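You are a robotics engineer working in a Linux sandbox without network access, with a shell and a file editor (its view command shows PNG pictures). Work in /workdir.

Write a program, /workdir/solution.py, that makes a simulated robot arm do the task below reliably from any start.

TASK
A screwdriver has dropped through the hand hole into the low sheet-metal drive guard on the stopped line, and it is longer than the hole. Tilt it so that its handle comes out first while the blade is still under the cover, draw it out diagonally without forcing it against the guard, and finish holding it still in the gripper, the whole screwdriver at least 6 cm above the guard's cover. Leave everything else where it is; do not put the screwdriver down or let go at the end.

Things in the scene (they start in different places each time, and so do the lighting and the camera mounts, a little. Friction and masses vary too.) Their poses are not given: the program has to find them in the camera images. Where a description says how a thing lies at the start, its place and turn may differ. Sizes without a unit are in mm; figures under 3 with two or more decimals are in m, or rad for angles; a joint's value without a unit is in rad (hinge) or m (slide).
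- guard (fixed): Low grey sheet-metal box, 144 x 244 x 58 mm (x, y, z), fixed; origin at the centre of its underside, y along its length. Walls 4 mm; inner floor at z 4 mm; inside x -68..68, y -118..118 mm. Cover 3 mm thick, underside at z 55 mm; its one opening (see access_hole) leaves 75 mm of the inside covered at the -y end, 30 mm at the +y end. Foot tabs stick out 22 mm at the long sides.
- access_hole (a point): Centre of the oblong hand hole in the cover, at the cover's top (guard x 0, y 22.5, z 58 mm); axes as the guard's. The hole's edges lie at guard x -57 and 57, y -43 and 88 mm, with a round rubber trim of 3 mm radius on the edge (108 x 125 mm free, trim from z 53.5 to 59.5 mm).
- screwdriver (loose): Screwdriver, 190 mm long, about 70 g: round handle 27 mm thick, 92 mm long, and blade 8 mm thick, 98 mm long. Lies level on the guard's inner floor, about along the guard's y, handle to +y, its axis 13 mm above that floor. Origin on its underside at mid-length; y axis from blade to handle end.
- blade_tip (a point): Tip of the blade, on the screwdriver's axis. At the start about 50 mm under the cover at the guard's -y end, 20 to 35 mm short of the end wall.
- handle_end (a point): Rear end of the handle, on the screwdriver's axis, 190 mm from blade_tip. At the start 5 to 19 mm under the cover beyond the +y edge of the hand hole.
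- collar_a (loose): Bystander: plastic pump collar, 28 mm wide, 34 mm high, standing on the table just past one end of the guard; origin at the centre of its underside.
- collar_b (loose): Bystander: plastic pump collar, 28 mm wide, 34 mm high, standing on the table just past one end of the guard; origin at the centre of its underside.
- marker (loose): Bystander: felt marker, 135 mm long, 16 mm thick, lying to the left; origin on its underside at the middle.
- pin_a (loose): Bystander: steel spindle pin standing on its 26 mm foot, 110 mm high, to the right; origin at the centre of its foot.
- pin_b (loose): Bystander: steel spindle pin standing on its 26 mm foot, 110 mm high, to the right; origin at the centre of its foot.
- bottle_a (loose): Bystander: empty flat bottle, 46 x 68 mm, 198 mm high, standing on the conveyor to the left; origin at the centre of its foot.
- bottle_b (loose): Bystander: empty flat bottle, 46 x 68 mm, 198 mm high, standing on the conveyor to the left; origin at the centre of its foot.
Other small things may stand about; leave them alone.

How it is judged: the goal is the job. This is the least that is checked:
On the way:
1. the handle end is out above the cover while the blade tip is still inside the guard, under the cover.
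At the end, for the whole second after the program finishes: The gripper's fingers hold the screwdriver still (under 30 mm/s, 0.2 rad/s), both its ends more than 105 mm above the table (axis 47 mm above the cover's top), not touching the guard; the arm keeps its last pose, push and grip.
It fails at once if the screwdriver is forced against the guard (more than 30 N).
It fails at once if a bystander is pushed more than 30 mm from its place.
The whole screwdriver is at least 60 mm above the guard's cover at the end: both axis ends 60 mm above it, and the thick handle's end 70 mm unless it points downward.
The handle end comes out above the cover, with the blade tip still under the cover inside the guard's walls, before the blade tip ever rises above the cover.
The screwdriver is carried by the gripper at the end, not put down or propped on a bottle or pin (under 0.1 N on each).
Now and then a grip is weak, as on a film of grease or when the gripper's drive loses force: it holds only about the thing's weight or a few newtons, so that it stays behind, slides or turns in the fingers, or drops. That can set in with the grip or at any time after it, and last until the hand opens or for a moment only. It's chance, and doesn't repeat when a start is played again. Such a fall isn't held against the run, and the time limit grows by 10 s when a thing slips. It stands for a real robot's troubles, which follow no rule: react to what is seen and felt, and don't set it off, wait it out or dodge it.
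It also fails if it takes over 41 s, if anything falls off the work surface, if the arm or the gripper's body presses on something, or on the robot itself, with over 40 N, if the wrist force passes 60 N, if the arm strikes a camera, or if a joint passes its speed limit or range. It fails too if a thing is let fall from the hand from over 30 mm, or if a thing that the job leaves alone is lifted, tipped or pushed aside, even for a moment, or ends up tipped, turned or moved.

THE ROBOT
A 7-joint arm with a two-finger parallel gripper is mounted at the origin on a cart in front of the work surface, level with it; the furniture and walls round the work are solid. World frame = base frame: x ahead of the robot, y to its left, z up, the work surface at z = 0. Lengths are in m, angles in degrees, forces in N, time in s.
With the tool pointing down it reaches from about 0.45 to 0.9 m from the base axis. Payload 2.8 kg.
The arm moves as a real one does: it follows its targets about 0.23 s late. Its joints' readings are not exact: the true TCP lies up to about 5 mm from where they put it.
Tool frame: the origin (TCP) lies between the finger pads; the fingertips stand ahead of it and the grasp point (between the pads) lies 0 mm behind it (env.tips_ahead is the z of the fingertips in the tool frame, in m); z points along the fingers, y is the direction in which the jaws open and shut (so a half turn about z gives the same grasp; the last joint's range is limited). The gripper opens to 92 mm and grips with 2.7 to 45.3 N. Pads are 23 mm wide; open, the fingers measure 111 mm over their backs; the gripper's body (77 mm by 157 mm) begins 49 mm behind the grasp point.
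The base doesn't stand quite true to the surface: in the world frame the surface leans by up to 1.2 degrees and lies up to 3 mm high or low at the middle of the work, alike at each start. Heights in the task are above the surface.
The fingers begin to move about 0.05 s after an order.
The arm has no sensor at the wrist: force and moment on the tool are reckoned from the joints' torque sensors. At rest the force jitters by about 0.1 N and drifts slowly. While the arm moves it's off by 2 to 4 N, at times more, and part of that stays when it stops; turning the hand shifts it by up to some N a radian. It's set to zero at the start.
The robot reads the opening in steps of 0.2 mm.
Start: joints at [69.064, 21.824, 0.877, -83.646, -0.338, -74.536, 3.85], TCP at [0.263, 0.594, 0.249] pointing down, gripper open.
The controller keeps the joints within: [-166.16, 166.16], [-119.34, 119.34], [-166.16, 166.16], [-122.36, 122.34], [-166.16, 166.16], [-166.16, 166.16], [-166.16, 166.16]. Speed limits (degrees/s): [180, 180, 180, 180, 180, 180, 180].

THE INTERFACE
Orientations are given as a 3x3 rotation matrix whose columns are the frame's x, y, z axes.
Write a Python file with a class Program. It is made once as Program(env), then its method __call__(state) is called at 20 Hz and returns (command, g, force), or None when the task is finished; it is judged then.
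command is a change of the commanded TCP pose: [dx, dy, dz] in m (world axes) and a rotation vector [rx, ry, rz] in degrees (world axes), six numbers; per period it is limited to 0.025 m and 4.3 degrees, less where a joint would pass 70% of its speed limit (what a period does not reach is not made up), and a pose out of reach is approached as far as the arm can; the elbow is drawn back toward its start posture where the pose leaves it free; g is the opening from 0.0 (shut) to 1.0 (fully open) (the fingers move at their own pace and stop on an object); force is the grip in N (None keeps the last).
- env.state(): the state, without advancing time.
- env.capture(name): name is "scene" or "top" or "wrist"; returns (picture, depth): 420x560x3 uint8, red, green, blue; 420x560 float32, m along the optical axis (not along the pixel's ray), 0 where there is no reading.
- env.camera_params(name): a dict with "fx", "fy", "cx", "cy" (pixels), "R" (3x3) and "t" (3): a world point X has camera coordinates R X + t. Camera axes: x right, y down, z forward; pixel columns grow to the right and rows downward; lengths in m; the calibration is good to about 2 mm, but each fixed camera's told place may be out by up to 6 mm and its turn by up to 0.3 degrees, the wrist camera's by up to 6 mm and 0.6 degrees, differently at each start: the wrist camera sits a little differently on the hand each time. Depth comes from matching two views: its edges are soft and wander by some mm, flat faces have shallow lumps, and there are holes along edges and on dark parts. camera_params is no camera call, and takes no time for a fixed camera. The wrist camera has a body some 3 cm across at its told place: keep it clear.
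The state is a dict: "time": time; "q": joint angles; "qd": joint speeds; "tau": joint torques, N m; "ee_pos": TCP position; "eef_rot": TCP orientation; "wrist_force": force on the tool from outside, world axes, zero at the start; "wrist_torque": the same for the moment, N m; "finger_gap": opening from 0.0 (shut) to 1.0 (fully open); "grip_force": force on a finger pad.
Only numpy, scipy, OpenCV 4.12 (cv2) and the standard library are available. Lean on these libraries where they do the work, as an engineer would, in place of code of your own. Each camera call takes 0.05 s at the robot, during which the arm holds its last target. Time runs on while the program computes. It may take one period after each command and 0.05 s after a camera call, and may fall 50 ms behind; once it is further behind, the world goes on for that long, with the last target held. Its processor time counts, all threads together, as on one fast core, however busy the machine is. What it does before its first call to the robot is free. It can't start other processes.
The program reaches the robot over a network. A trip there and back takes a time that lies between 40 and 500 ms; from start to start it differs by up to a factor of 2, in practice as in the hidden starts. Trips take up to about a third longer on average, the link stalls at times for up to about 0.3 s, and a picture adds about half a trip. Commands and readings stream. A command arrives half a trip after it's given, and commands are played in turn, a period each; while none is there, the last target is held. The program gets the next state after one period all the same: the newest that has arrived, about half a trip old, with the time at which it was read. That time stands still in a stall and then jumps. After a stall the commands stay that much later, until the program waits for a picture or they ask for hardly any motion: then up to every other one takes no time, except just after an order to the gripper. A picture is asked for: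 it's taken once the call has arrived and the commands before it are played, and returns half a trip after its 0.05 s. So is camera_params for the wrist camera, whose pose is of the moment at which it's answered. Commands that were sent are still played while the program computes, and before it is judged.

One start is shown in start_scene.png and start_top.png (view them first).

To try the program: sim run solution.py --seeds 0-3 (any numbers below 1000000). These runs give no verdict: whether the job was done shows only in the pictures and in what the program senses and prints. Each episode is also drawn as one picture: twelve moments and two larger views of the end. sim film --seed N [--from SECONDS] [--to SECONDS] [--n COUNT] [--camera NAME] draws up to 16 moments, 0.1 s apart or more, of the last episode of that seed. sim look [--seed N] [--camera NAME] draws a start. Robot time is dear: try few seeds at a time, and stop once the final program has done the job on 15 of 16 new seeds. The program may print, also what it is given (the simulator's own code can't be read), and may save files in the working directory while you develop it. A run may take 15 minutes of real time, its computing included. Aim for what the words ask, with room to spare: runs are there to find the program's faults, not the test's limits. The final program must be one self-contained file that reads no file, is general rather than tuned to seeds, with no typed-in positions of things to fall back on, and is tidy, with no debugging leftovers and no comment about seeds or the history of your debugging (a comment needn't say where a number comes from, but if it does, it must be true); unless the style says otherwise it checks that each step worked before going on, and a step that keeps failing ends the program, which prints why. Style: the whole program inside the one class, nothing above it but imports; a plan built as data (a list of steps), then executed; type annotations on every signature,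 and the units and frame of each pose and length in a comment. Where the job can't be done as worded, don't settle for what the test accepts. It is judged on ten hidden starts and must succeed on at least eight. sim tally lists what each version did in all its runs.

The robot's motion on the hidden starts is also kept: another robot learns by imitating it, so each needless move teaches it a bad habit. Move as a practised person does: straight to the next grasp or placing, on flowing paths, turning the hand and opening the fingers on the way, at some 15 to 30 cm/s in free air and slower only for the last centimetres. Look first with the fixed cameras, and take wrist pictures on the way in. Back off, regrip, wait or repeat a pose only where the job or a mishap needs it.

View /workdir/start_scene.png

View /workdir/start_top.png

```bash
cd /workdir; ls -la; sim --help; sim run --help; sim film --help; sim look --help; nproc; python3 -V
```

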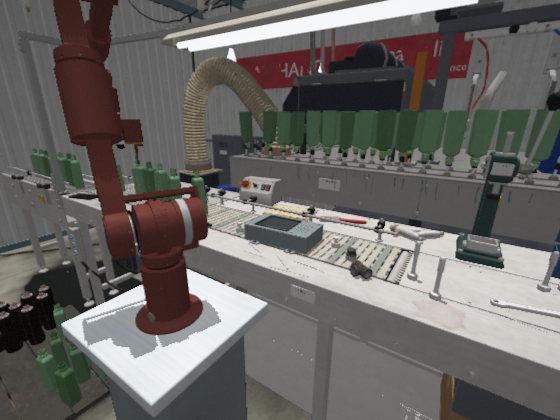

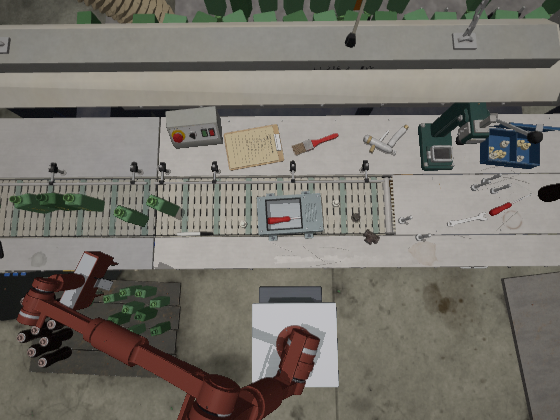

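```text
total 644
drwxr-xr-x  3 agent agent   4096 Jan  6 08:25 .
drwxr-xr-x 23 root  root    4096 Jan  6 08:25 ..
drwxr-xr-x  2 agent agent   4096 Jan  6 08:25 pics
-rw-r--r--  1 agent agent 336386 Jan  1  1970 start_scene.png
-rw-r--r--  1 agent agent 304071 Jan  1  1970 start_top.png
usage: sim [-h] {run,look,film,tally} ...

positional arguments:
  {run,look,film,tally}

options:
  -h, --help            show this help message and exit
usage: sim run [-h] [--seeds SEEDS] [--film] program

positional arguments:
  program

options:
  -h, --help     show this help message and exit
  --seeds SEEDS
  --film
usage: sim film [-h] [--seed SEED] [--from START] [--to STOP] [--n N]
                [--camera CAMERA]

options:
  -h, --help       show this help message and exit
  --seed SEED
  --from START
  --to STOP
  --n N
  --camera CAMERA
usage: sim look [-h] [--seed SEED] [--camera CAMERA]

options:
  -h, --help       show this help message and exit
  --seed SEED
  --camera CAMERA
4
Python 3.13.15
```

```bash
cd /workdir; mkdir -p d; cat > probe.py <<'E'
import numpy as np, pickle, time, os
class Program:
    def __init__(s, env):
        s.env=env; s.n=0
        print([a for a in dir(env) if not a.startswith('_')], env.tips_ahead)
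    def __call__(s, st):
        e=s.env; out={'st':st}
        for c in ['top','scene','wrist']:
            out[c]=(e.capture(c), e.camera_params(c)); print(c, e.state()['time'])
        k=len([f for f in os.listdir('d') if f.startswith('p')])
        pickle.dump(out,open('d/p%d_%d.pk'%(k,os.getpid()),'wb'))
        print(st); print({c:out[c][1] for c in ['top','scene','wrist']})
        return None
E
sim run probe.py --seeds 0-3; ls d pics
```

```text
seed 0: ran (1.76 s)
  peaks (forces smoothed over 0.04 s; joint_speed as a share of its limit): {'wrist_N': 0.2, 'joint_speed': 0.0}
  printed:
    ['Unreachable', 'camera_params', 'capture', 'state', 'tips_ahead'] 0.011
    top 0.1083
    scene 0.2333
    wrist 0.4333
    {'time': 0.0, 'q': array([ 69.17454124,  21.98468589,   1.01315832, -83.65088291,
            -0.18159065, -74.38971074,   3.95621513]), 'qd': array([ 0.19805667, -0.07667892, -0.16749674, -0.00298557,  0.08665269,
            0.3377056 , -0.01692007]), 'tau': array([ -0.51844929, -21.10227294,  -1.21101775,  12.00416677,
            -0.53763156,  -0.15995377,   0.03048672]), 'ee_pos': array([0.26032428, 0.59652726, 0.24742315]), 'eef_rot': array([[ 4.03435658e-01,  9.15001378e-01, -3.48548969e-03],
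           [ 9.15007801e-01, -4.03435249e-01,  8.50675352e-04],
           [-6.27800281e-04, -3.53244302e-03, -9.99993564e-01]]), 'wrist_force': array([0., 0., 0.]), 'wrist_torque': array([-0.0014155 , -0.0009156 , -0.00212914]), 'grip_force': 0.0, 'finger_gap': 1.000797117274514}
    {'top': {'fx': 349.2842580194552, 'fy': 349.2842580194552, 'cx': 281.48158363774024, 'cy': 208.62009793490162, 'R': array([[ 2.56109992e-03, -9.99928487e-01, -1.16817031e-02],
           [-9.88418255e-01, -7.58766207e-04, -1.51752357e-01],
           [ 1.51732641e-01,  1.19350615e-02, -9.88349513e-01]]), 't': array([0.05902009, 0.53289726, 1.30019642])}, 'scene': {'fx': 278.6794125402861, 'fy': 278.6794125402861, 'cx': 283.7944436528464, 'cy': 213.7929326958741, 'R': array([[ 0.54523314, -0.83689314, -0.04827727],
           [-0.30503228, -0.14442585, -0.94132698],
           [ 0.78081761,  0.52796879, -0.33402518]]), 't': array([-0.24870656,  0.21959513,  0.64904471])}, 'wrist': {'fx': 320.7061929782019, 'fy': 320.7061929782019, 'cx': 282.3233280069476, 'cy': 209.61366237708032, 'R': array([[ 0.91515692, -0.40308589, -0.00309403],
           [-0.38856776, -0.88418556,  0.25928939],
           [-0.10725159, -0.23608824, -0.96579472]]), 't': array([0.00689223, 0.59495646, 0.55286398])}}
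seed 1: ran (1.79 s)
  peaks (forces smoothed over 0.04 s; joint_speed as a share of its limit): {'wrist_N': 0.2, 'joint_speed': 0.0}
  printed:
    ['Unreachable', 'camera_params', 'capture', 'state', 'tips_ahead'] 0.011
    top 0.1083
    scene 0.25
    wrist 0.45
    {'time': 0.0, 'q': array([ 69.17606251,  21.98608006,   1.01103677, -83.65239717,
            -0.18116091, -74.38568689,   3.95320822]), 'qd': array([2.28264520e-01, 3.82061930e-05, 2.26623358e-01, 1.75722598e-01,
           1.12583313e-01, 1.80903268e-01, 4.22626210e-02]), 'tau': array([ -0.51489265, -21.07580812,  -1.19829515,  12.03567019,
            -0.51405702,  -0.14978942,   0.03007236]), 'ee_pos': array([0.26032895, 0.59653323, 0.24739609]), 'eef_rot': array([[ 4.03396686e-01,  9.15018607e-01, -3.47312943e-03],
           [ 9.15024996e-01, -4.03396213e-01,  8.66691741e-04],
           [-6.08008190e-04, -3.52762082e-03, -9.99993593e-01]]), 'wrist_force': array([0., 0., 0.]), 'wrist_torque': array([ 0.00210105, -0.00480711,  0.00142223]), 'grip_force': 0.0, 'finger_gap': 1.000797117274514}
    {'top': {'fx': 349.2842580194552, 'fy': 349.2842580194552, 'cx': 281.48158363774024, 'cy': 208.62009793490162, 'R': array([[-0.01916955, -0.99976989, -0.00962824],
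           [-0.99166666,  0.02023947, -0.12723046],
           [ 0.12739605,  0.00710905, -0.99182645]]), 't': array([0.05268774, 0.49888918, 1.30869313])}, 'scene': {'fx': 278.6794125402861, 'fy': 278.6794125402861, 'cx': 283.7944436528464, 'cy': 213.7929326958741, 'R': array([[ 0.55185991, -0.83365916, -0.02151836],
           [-0.29013096, -0.1677396 , -0.94217167],
           [ 0.78184056,  0.52618992, -0.3344391 ]]), 't': array([-0.24960887,  0.22274238,  0.62720251])}, 'wrist': {'fx': 320.7061929782019, 'fy': 320.7061929782019, 'cx': 282.3233280069476, 'cy': 209.61366237708032, 'R': array([[ 0.91513573, -0.40313434, -0.00304998],
           [-0.3886248 , -0.88416004,  0.25929093],
           [-0.10722575, -0.23610109, -0.96579445]]), 't': array([0.00686484, 0.59495463, 0.5528631 ])}}
seed 2: ran (1.73 s)
  peaks (forces smoothed over 0.04 s; joint_speed as a share of its limit): {'wrist_N': 0.2, 'joint_speed': 0.0}
  printed:
    ['Unreachable', 'camera_params', 'capture', 'state', 'tips_ahead'] 0.011
    top 0.1
    scene 0.225
    wrist 0.4083
    {'time': 0.0, 'q': array([ 69.17811014,  21.98613213,   1.01201519, -83.65102477,
            -0.18281602, -74.38446642,   3.95422206]), 'qd': array([ 0.53340515,  0.08245926,  0.12738215, -0.15358547,  0.08708226,
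            0.075499  , -0.02159307]), 'tau': array([-5.18926731e-01, -2.11000998e+01, -1.23784892e+00,  1.20038781e+01,
           -5.30381233e-01, -1.58157638e-01,  1.86082748e-03]), 'ee_pos': array([0.26031185, 0.59656022, 0.24740711]), 'eef_rot': array([[ 4.03358798e-01,  9.15035442e-01, -3.43792842e-03],
           [ 9.15041728e-01, -4.03358183e-01,  9.01058433e-04],
           [-5.62216158e-04, -3.50929780e-03, -9.99993684e-01]]), 'wrist_force': array([0., 0., 0.]), 'wrist_torque': array([ 0.00052914,  0.00276057, -0.00150351]), 'grip_force': 0.0, 'finger_gap': 1.000797117274514}
    {'top': {'fx': 349.2842580194552, 'fy': 349.2842580194552, 'cx': 281.48158363774024, 'cy': 208.62009793490162, 'R': array([[-0.02926519, -0.99935135, -0.02098657],
           [-0.98863158,  0.03203632, -0.14690563],
           [ 0.14748267,  0.01644877, -0.98892785]]), 't': array([0.06375972, 0.51552949, 1.32852229])}, 'scene': {'fx': 278.6794125402861, 'fy': 278.6794125402861, 'cx': 283.7944436528464, 'cy': 213.7929326958741, 'R': array([[ 0.55226049, -0.83354053, -0.01478299],
           [-0.29255399, -0.17716538, -0.93969388],
           [ 0.78065391,  0.52328062, -0.34169704]]), 't': array([-0.25630792,  0.21242762,  0.65645849])}, 'wrist': {'fx': 320.7061929782019, 'fy': 320.7061929782019, 'cx': 282.3233280069476, 'cy': 209.61366237708032, 'R': array([[ 0.91515753, -0.4030845 , -0.00309477],
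           [-0.38856711, -0.88418814,  0.25928159],
           [-0.10724875, -0.23608097, -0.96579681]]), 't': array([0.00688606, 0.59496492, 0.55286089])}}
seed 3: ran (1.8 s)
  peaks (forces smoothed over 0.04 s; joint_speed as a share of its limit): {'wrist_N': 0.2, 'joint_speed': 0.0}
  printed:
    ['Unreachable', 'camera_params', 'capture', 'state', 'tips_ahead'] 0.011
    top 0.1083
    scene 0.2583
    wrist 0.4667
    {'time': 0.0, 'q': array([ 69.17663469,  21.98585841,   1.01049575, -83.65119765,
            -0.17911344, -74.38648846,   3.95470176]), 'qd': array([ 0.42557569,  0.12322935, -0.03718098, -0.10548823, -0.0129994 ,
           -0.10159065, -0.04853208]), 'tau': array([ -0.49205803, -21.08879843,  -1.22403193,  11.97970903,
            -0.53106927,  -0.14279679,   0.03559568]), 'ee_pos': array([0.26032016, 0.59654028, 0.24740737]), 'eef_rot': array([[ 4.03428290e-01,  9.15004577e-01, -3.49845132e-03],
           [ 9.15011069e-01, -4.03427759e-01,  8.87253199e-04],
           [-5.99531638e-04, -3.55906472e-03, -9.99993487e-01]]), 'wrist_force': array([0., 0., 0.]), 'wrist_torque': array([-0.00139834, -0.00194395, -0.00297263]), 'grip_force': 0.0, 'finger_gap': 1.000797117274514}
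    {'top': {'fx': 349.2842580194552, 'fy': 349.2842580194552, 'cx': 281.48158363774024, 'cy': 208.62009793490162, 'R': array([[-0.01250723, -0.99975521, -0.01825061],
           [-0.99081978,  0.01484841, -0.13437147],
           [ 0.13460957,  0.01640245, -0.99076295]]), 't': array([0.05441546, 0.51357733, 1.32789607])}, 'scene': {'fx': 278.6794125402861, 'fy': 278.6794125402861, 'cx': 283.7944436528464, 'cy': 213.7929326958741, 'R': array([[ 0.57505278, -0.81807683,  0.00803692],
           [-0.26876368, -0.19818295, -0.94259727],
           [ 0.77270977,  0.53988315, -0.33383499]]), 't': array([-0.24687542,  0.21903087,  0.64708201])}, 'wrist': {'fx': 320.7061929782019, 'fy': 320.7061929782019, 'cx': 282.3233280069476, 'cy': 209.61366237708032, 'R': array([[ 0.91513172, -0.40314353, -0.00303919],
           [-0.38863668, -0.88415603,  0.2592868 ],
           [-0.10721691, -0.23610043, -0.96579559]]), 't': array([0.0068583 , 0.59495655, 0.5528642 ])}}
4 run
d:
p0_880.pk
p1_876.pk
p2_878.pk
p3_875.pk

pics:
```

```bash
cd /workdir; cat > v.py <<'E'
import pickle,glob,numpy as np,cv2
rows=[]
for f in sorted(glob.glob('d/p*.pk')):
    o=pickle.load(open(f,'rb'))
    (im,d),c=o['top']
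    v,u=np.mgrid[:420,:560]
    P=(np.stack([(u-c['cx'])/c['fx']*d,(v-c['cy'])/c['fy']*d,d],-1)-c['t'])@c['R']
    z=P[...,2]
    zc=cv2.applyColorMap(np.clip((z+.01)/.09*255,0,255).astype(np.uint8),cv2.COLORMAP_JET); zc[d==0]=0
    s=(slice(165,265),slice(220,370))
    rows.append(np.hstack([cv2.resize(a[s],None,fx=4,fy=4,interpolation=cv2.INTER_NEAREST) for a in (im[...,::-1],zc)]))
    print(P[215,290], -c['R'].T@c['t'])
    cw=o['wrist'][1]; st=o['st']; print(st['eef_rot'].T@(-cw['R'].T@cw['t']-st['ee_pos']), st['eef_rot'].T@cw['R'].T)
    cw=o['scene'][1];print(-cw['R'].T@cw['t'])
cv2.imwrite('a.png',np.vstack(rows))
cv2.imwrite('b.png',o['wrist'][0][0][...,::-1])
E
python3 v.py; ls -la . pics
```

View /workdir/a.png

View /workdir/b.png

```text
[ 0.49291713  0.01424125 -0.00063943] [0.33079565 0.02499558 1.38563348]
[ 0.0670174  -0.00393194 -0.13232995] [[ 3.11058006e-04 -9.65955036e-01 -2.58709820e-01]
 [ 9.99999816e-01  1.65921589e-04  5.82835063e-04]
 [-5.20066920e-04 -2.58709953e-01  9.65954911e-01]]
[-0.29917265 -0.50790355  0.42446063]
[0.47098718 0.01122085 0.0646336 ] [0.32901943 0.0332748  1.36197765]
[ 0.06701872 -0.00394603 -0.1323383 ] [[ 2.86578547e-04 -9.65956147e-01 -2.58705703e-01]
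 [ 9.99999845e-01  1.53208275e-04  5.35689881e-04]
 [-4.77817079e-04 -2.58705817e-01  9.65956040e-01]]
[-0.28799877 -0.50075364  0.41425142]
[0.49491655 0.01512645 0.00869169] [0.31560066 0.02535014 1.39088498]
[ 0.06701251 -0.00395751 -0.13232666] [[ 2.99442280e-04 -9.65946775e-01 -2.58740678e-01]
 [ 9.99999869e-01  1.81945190e-04  4.78057305e-04]
 [-4.14701290e-04 -2.58740788e-01  9.65946703e-01]]
[-0.3087716  -0.51952022  0.42013786]
[0.51279565 0.02679893 0.00631533] [0.32929198 0.04390229 1.36660637]
[ 0.0670244  -0.0039962  -0.13231421] [[ 3.82143711e-04 -9.65961559e-01 -2.58685371e-01]
 [ 9.99999831e-01  2.55661996e-04  5.22580719e-04]
 [-4.38656867e-04 -2.58685527e-01  9.65961493e-01]]
[-0.30419888 -0.51910095  0.41150122]
.:
total 2088
drwxr-xr-x  4 agent agent    4096 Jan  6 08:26 .
drwxr-xr-x 23 root  root     4096 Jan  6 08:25 ..
-rw-r--r--  1 agent agent 1149831 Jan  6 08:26 a.png
-rw-r--r--  1 agent agent  312228 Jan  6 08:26 b.png
drwxr-xr-x  2 agent agent    4096 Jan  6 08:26 d
drwxr-xr-x  2 agent agent    4096 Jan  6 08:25 pics
-rw-r--r--  1 agent agent     586 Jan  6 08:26 probe.py
-rw-r--r--  1 agent agent  336386 Jan  1  1970 start_scene.png
-rw-r--r--  1 agent agent  304071 Jan  1  1970 start_top.png
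-rw-r--r--  1 agent agent     814 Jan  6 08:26 v.py

pics:
total 8
drwxr-xr-x 2 agent agent 4096 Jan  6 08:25 .
drwxr-xr-x 4 agent agent 4096 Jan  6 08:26 ..
```

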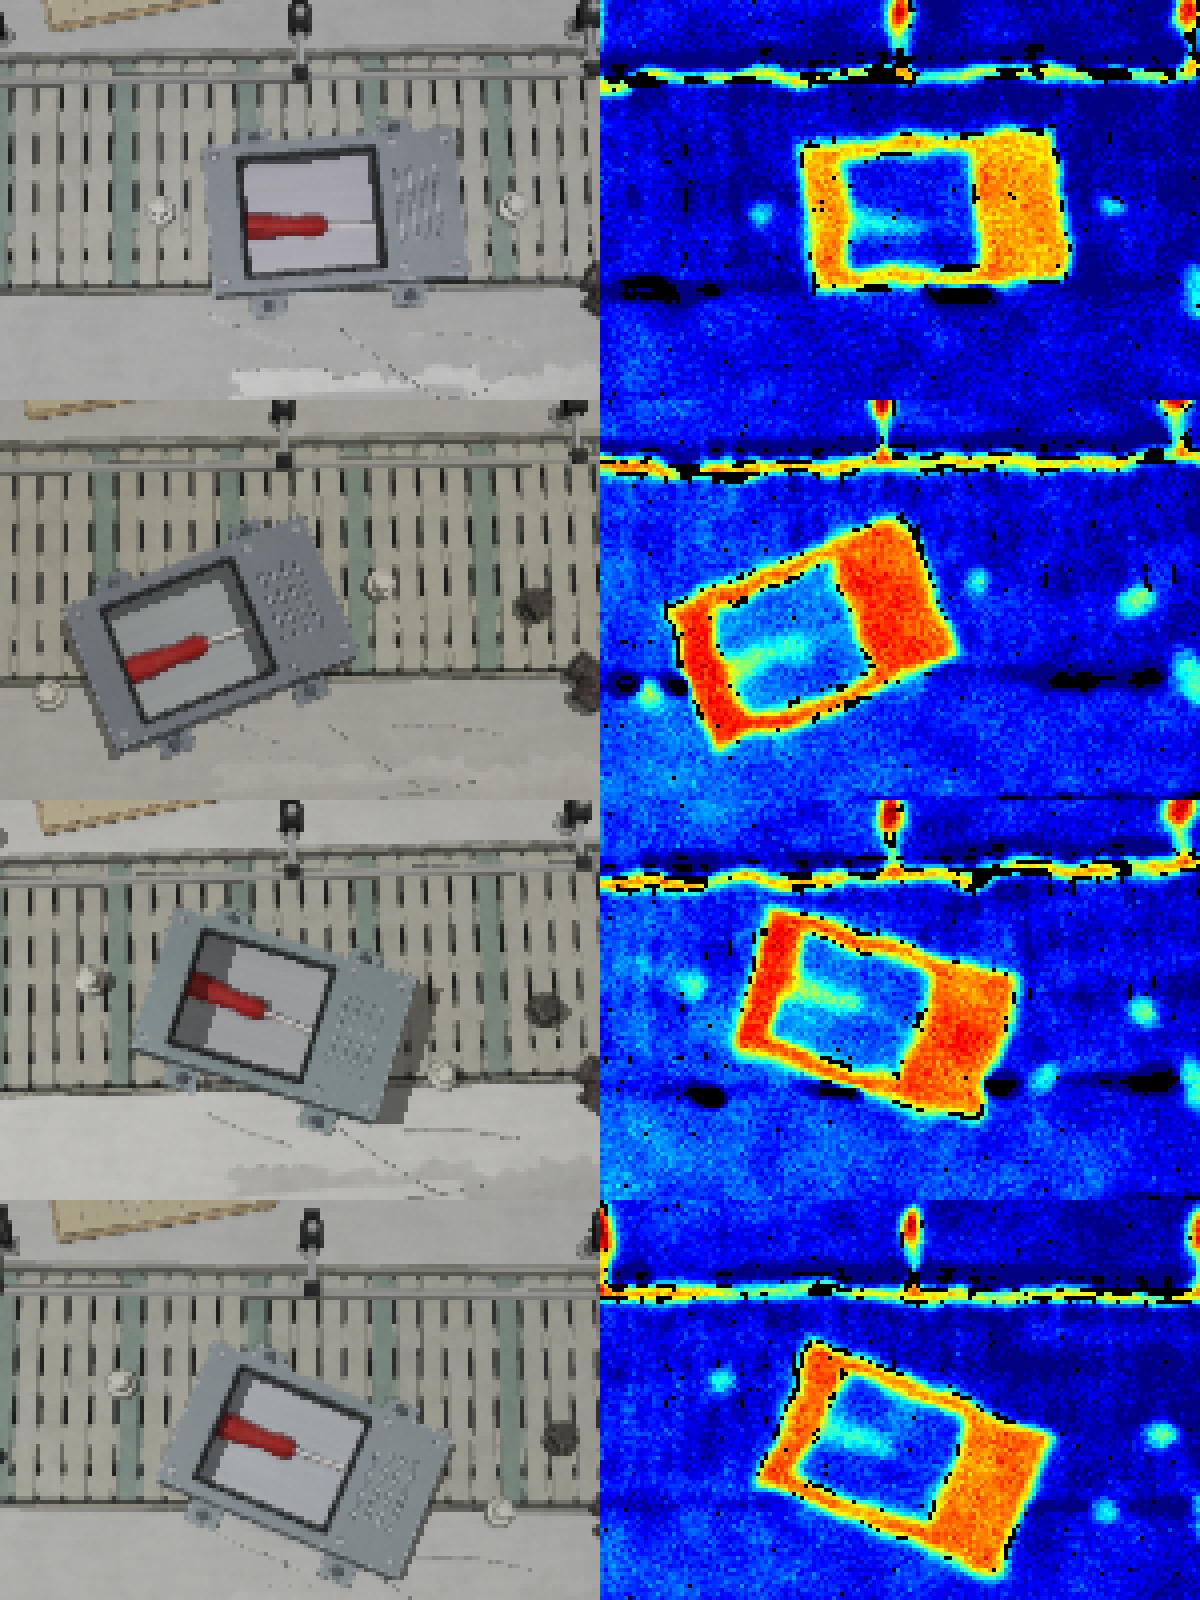

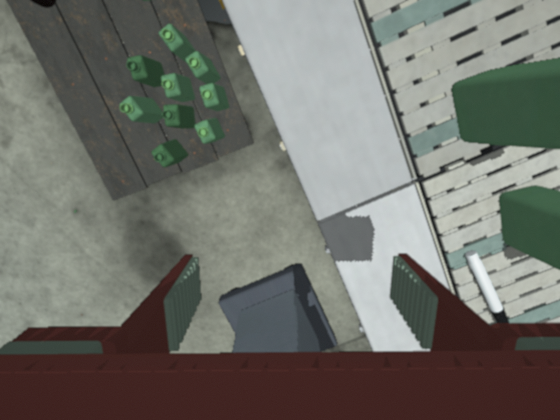

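```bash
cd /workdir; cat > probe2.py <<'E'
import numpy as np, pickle, os, cv2
from scipy.spatial.transform import Rotation as Rot
def cloud(d,c):
    v,u=np.mgrid[:420,:560]
    return (np.stack([(u-c['cx'])/c['fx']*d,(v-c['cy'])/c['fy']*d,d],-1)-c['t'])@c['R']
def coarse(d,c):
    z=cloud(d,c)[...,2]; z[d==0]=0.02
    s=.004
    X,Y=np.meshgrid(np.arange(.2,1.0,s),np.arange(-.6,.6,s),indexing='ij')
    p=np.stack([X,Y,0*X+.058],-1)@c['R'].T+c['t']
    H=cv2.remap(z.astype(np.float32),(p[...,0]/p[...,2]*c['fx']+c['cx']).astype(np.float32),(p[...,1]/p[...,2]*c['fy']+c['cy']).astype(np.float32),cv2.INTER_LINEAR)
    H=np.clip(1-abs(H-.058)/.045,0,1).astype(np.float32)
    a,b=np.meshgrid(*[np.arange(-38,39)*s]*2,indexing='ij'); best=(0,)
    for yaw in np.radians(np.arange(0,360,4)):
        x=a*np.cos(yaw)+b*np.sin(yaw); y=-a*np.sin(yaw)+b*np.cos(yaw)
        T=((abs(x)<.072)&(abs(y)<.122)&~((abs(x)<.054)&(y>-.04)&(y<.085))).astype(np.float32)
        _,m,_,l=cv2.minMaxLoc(cv2.matchTemplate(H,T,cv2.TM_CCOEFF_NORMED))
        if m>best[0]: best=(m,X[l[1]+38,l[0]+38],Y[l[1]+38,l[0]+38],yaw)
    return best
class Program:
    def __init__(s, env):
        s.env=env; s.g=s.run(); s.log=[]
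    def __call__(s, st):
        s.st=st; s.log.append((st,getattr(s,'p',None)))
        return next(s.g,None)
    def move(s,p,R,T,g):
        n=int(T*20); p0=s.p.copy(); rv=Rot.from_matrix(R@s.R.T).as_rotvec(degrees=True); l=0
        for i in range(1,n+1):
            u=i/n; u=u*u*(3-2*u); s.p=p0+(p-p0)*u
            yield np.r_[(p-p0)*(u-l),rv*(u-l)],g,40.; l=u
        s.R=R
    def shot(s,name):
        e=s.env; a=e.state(); im=e.capture('wrist'); b=e.state(); c=e.camera_params('wrist'); s.out[name]=(im,c,b,a,e.state())
        print(name,a['time'],b['time'],e.state()['time'],(b['ee_pos']-s.p).round(4),Rot.from_matrix(b['eef_rot']@s.R.T).as_rotvec(degrees=True).round(2),b['q'].round(1))
    def run(s):
        e=s.env; s.out={}
        s.p=s.st['ee_pos'].copy(); s.R=s.st['eef_rot'].copy()
        s.out['top']=(e.capture('top'),e.camera_params('top'))
        s.shot('start')
        m,x,y,yaw=coarse(s.out['top'][0][1],s.out['top'][1]); print(m,x,y,np.degrees(yaw)); s.out['guard']=(x,y,yaw)
        ax=np.array([-np.sin(yaw),np.cos(yaw),0]); R=np.stack([ax,np.cross([0,0,-1],ax),[0,0,-1]],1)
        c=np.array([x,y,0])+ax*.035
        yield from s.move(c+[0,0,.25],R,3,.6)
        for z in (.16,.11):
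            yield from s.move(c+[0,0,z],R,.8,.6)
            s.shot('m%d'%(z*100))
            for i in range(14): yield np.zeros(6),.6,None
            s.shot('s%d'%(z*100))
        s.out['log']=s.log
        pickle.dump(s.out,open('d/w_%d_%d.pk'%(x*1000,y*1000),'wb'))
E
sim run probe2.py --seeds 0-3; ls d pics
```

```text
seed 0: ran (8.54 s, 0.08 s of it while the program computed)
  peaks (forces smoothed over 0.04 s; joint_speed as a share of its limit): {'wrist_N': 0.66, 'joint_speed': 0.19}
  printed:
    start 0.1083 0.2333 0.3417 [-0.0001  0.0001  0.    ] [0.01 0.   0.01] [ 69.2  22.    1.  -83.7  -0.2 -74.4   4. ]
    0.9145464301109314 0.45200000000000023 0.004000000000000559 340.0
    m16 4.225 4.3833 4.4333 [ 0.003  -0.0013  0.013 ] [-0.05 -0.15  0.03] [  27.5    8.6  -19.4 -111.5    3.2  -60.3  -63.2]
    s16 5.1333 5.2667 5.3333 [ 0.0028 -0.002   0.0018] [-0.01 -0.16 -0.09] [  26.7    9.2  -18.7 -112.3    3.4  -58.8  -63.4]
    m11 6.1333 6.2833 6.3333 [ 0.0027 -0.0022  0.0077] [-0.05 -0.17 -0.09] [  25.7   12.5  -18.  -114.8    4.7  -53.1  -64.6]
    s11 7.0333 7.1667 7.2167 [ 0.0028 -0.0022  0.0021] [-0.04 -0.2  -0.09] [  25.6   13.   -17.9 -115.1    4.9  -52.4  -64.8]
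seed 1: ran (8.62 s, 0.08 s of it while the program computed)
  peaks (forces smoothed over 0.04 s; joint_speed as a share of its limit): {'wrist_N': 0.86, 'joint_speed': 0.27}
  printed:
    start 0.1083 0.25 0.3167 [-0.  0.  0.] [0. 0. 0.] [ 69.2  22.    1.  -83.7  -0.2 -74.4   4. ]
    0.9082030653953552 0.44400000000000023 0.07600000000000062 20.0
    m16 4.2083 4.375 4.4417 [ 0.0027 -0.0005  0.0138] [ 0.08 -0.13  0.13] [  36.3    5.8  -17.7 -114.2    2.1  -60.2  -92.5]
    s16 5.1333 5.2917 5.3583 [ 0.0028 -0.002   0.0021] [ 0.1  -0.18 -0.07] [  36.     6.5  -17.7 -115.     2.4  -58.6  -92.8]
    m11 6.1667 6.3167 6.375 [ 0.0028 -0.0028  0.0081] [ 0.08 -0.15 -0.17] [  35.5   10.1  -17.7 -117.5    3.9  -52.7  -94.2]
    s11 7.075 7.225 7.2833 [ 0.0028 -0.0022  0.0021] [ 0.1  -0.18 -0.09] [  35.4   10.6  -17.6 -117.8    4.1  -51.9  -94.4]
seed 2: ran (8.44 s, 0.07 s of it while the program computed)
  peaks (forces smoothed over 0.04 s; joint_speed as a share of its limit): {'wrist_N': 0.64, 'joint_speed': 0.19}
  printed:
    start 0.1 0.225 0.2833 [-0.0001  0.      0.    ] [ 0.  0. -0.] [ 69.2  22.    1.  -83.7  -0.2 -74.4   4. ]
    0.8713104128837585 0.47600000000000026 0.024000000000000576 340.0
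    m16 4.1583 4.2917 4.35 [ 0.003  -0.0017  0.0137] [-0.06 -0.15 -0.03] [  25.7   10.9  -15.9 -108.6    3.3  -60.8  -61.6]
    s16 5.05 5.1833 5.2333 [ 0.0027 -0.0022  0.0011] [-0.07 -0.09 -0.1 ] [  24.3   11.5  -14.6 -109.6    3.2  -59.3  -61.5]
    m11 6.0333 6.175 6.225 [ 0.0028 -0.0023  0.0081] [-0.06 -0.17 -0.09] [  23.    14.3  -13.3 -112.1    3.9  -53.8  -62.2]
    s11 6.925 7.0583 7.1167 [ 0.0027 -0.002   0.0019] [ 0.   -0.17 -0.11] [  22.6   14.7  -13.  -112.5    4.1  -53.   -62.2]
seed 3: ran (8.62 s, 0.08 s of it while the program computed)
  peaks (forces smoothed over 0.04 s; joint_speed as a share of its limit): {'wrist_N': 0.64, 'joint_speed': 0.27}
  printed:
    start 0.1083 0.2583 0.325 [-0. -0.  0.] [-0. -0. -0.] [ 69.2  22.    1.  -83.7  -0.2 -74.4   4. ]
    0.8922529220581055 0.47600000000000026 -0.03599999999999948 0.0
    m16 4.2083 4.3667 4.425 [ 0.003  -0.0013  0.0131] [ 0.02 -0.15  0.03] [  22.3    9.8  -19.1 -110.1    3.7  -60.5  -88.5]
    s16 5.125 5.275 5.3417 [ 0.0027 -0.0021  0.0012] [ 0.01 -0.1  -0.09] [  21.    10.4  -18.  -111.     3.7  -59.   -88.5]
    m11 6.1417 6.3083 6.3667 [ 0.0027 -0.0023  0.0077] [ 0.02 -0.17 -0.09] [  19.7   13.5  -16.9 -113.6    4.8  -53.4  -89.5]
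    s11 7.075 7.2167 7.3 [ 0.0028 -0.0022  0.0021] [ 0.03 -0.2  -0.09] [  19.6   13.9  -16.8 -113.9    5.   -52.7  -89.7]
seed 0 drawn, picture: /workdir/pics/film_8_0.png
seed 1 drawn, picture: /workdir/pics/film_8_1.png
seed 2 drawn, picture: /workdir/pics/film_8_2.png
seed 3 drawn, picture: /workdir/pics/film_8_3.png
4 run
d:
p0_880.pk
p1_876.pk
p2_878.pk
p3_875.pk
w_444_76.pk
w_452_4.pk
w_476_-35.pk
w_476_24.pk

pics:
film_8_0.png
film_8_1.png
film_8_2.png
film_8_3.png
```

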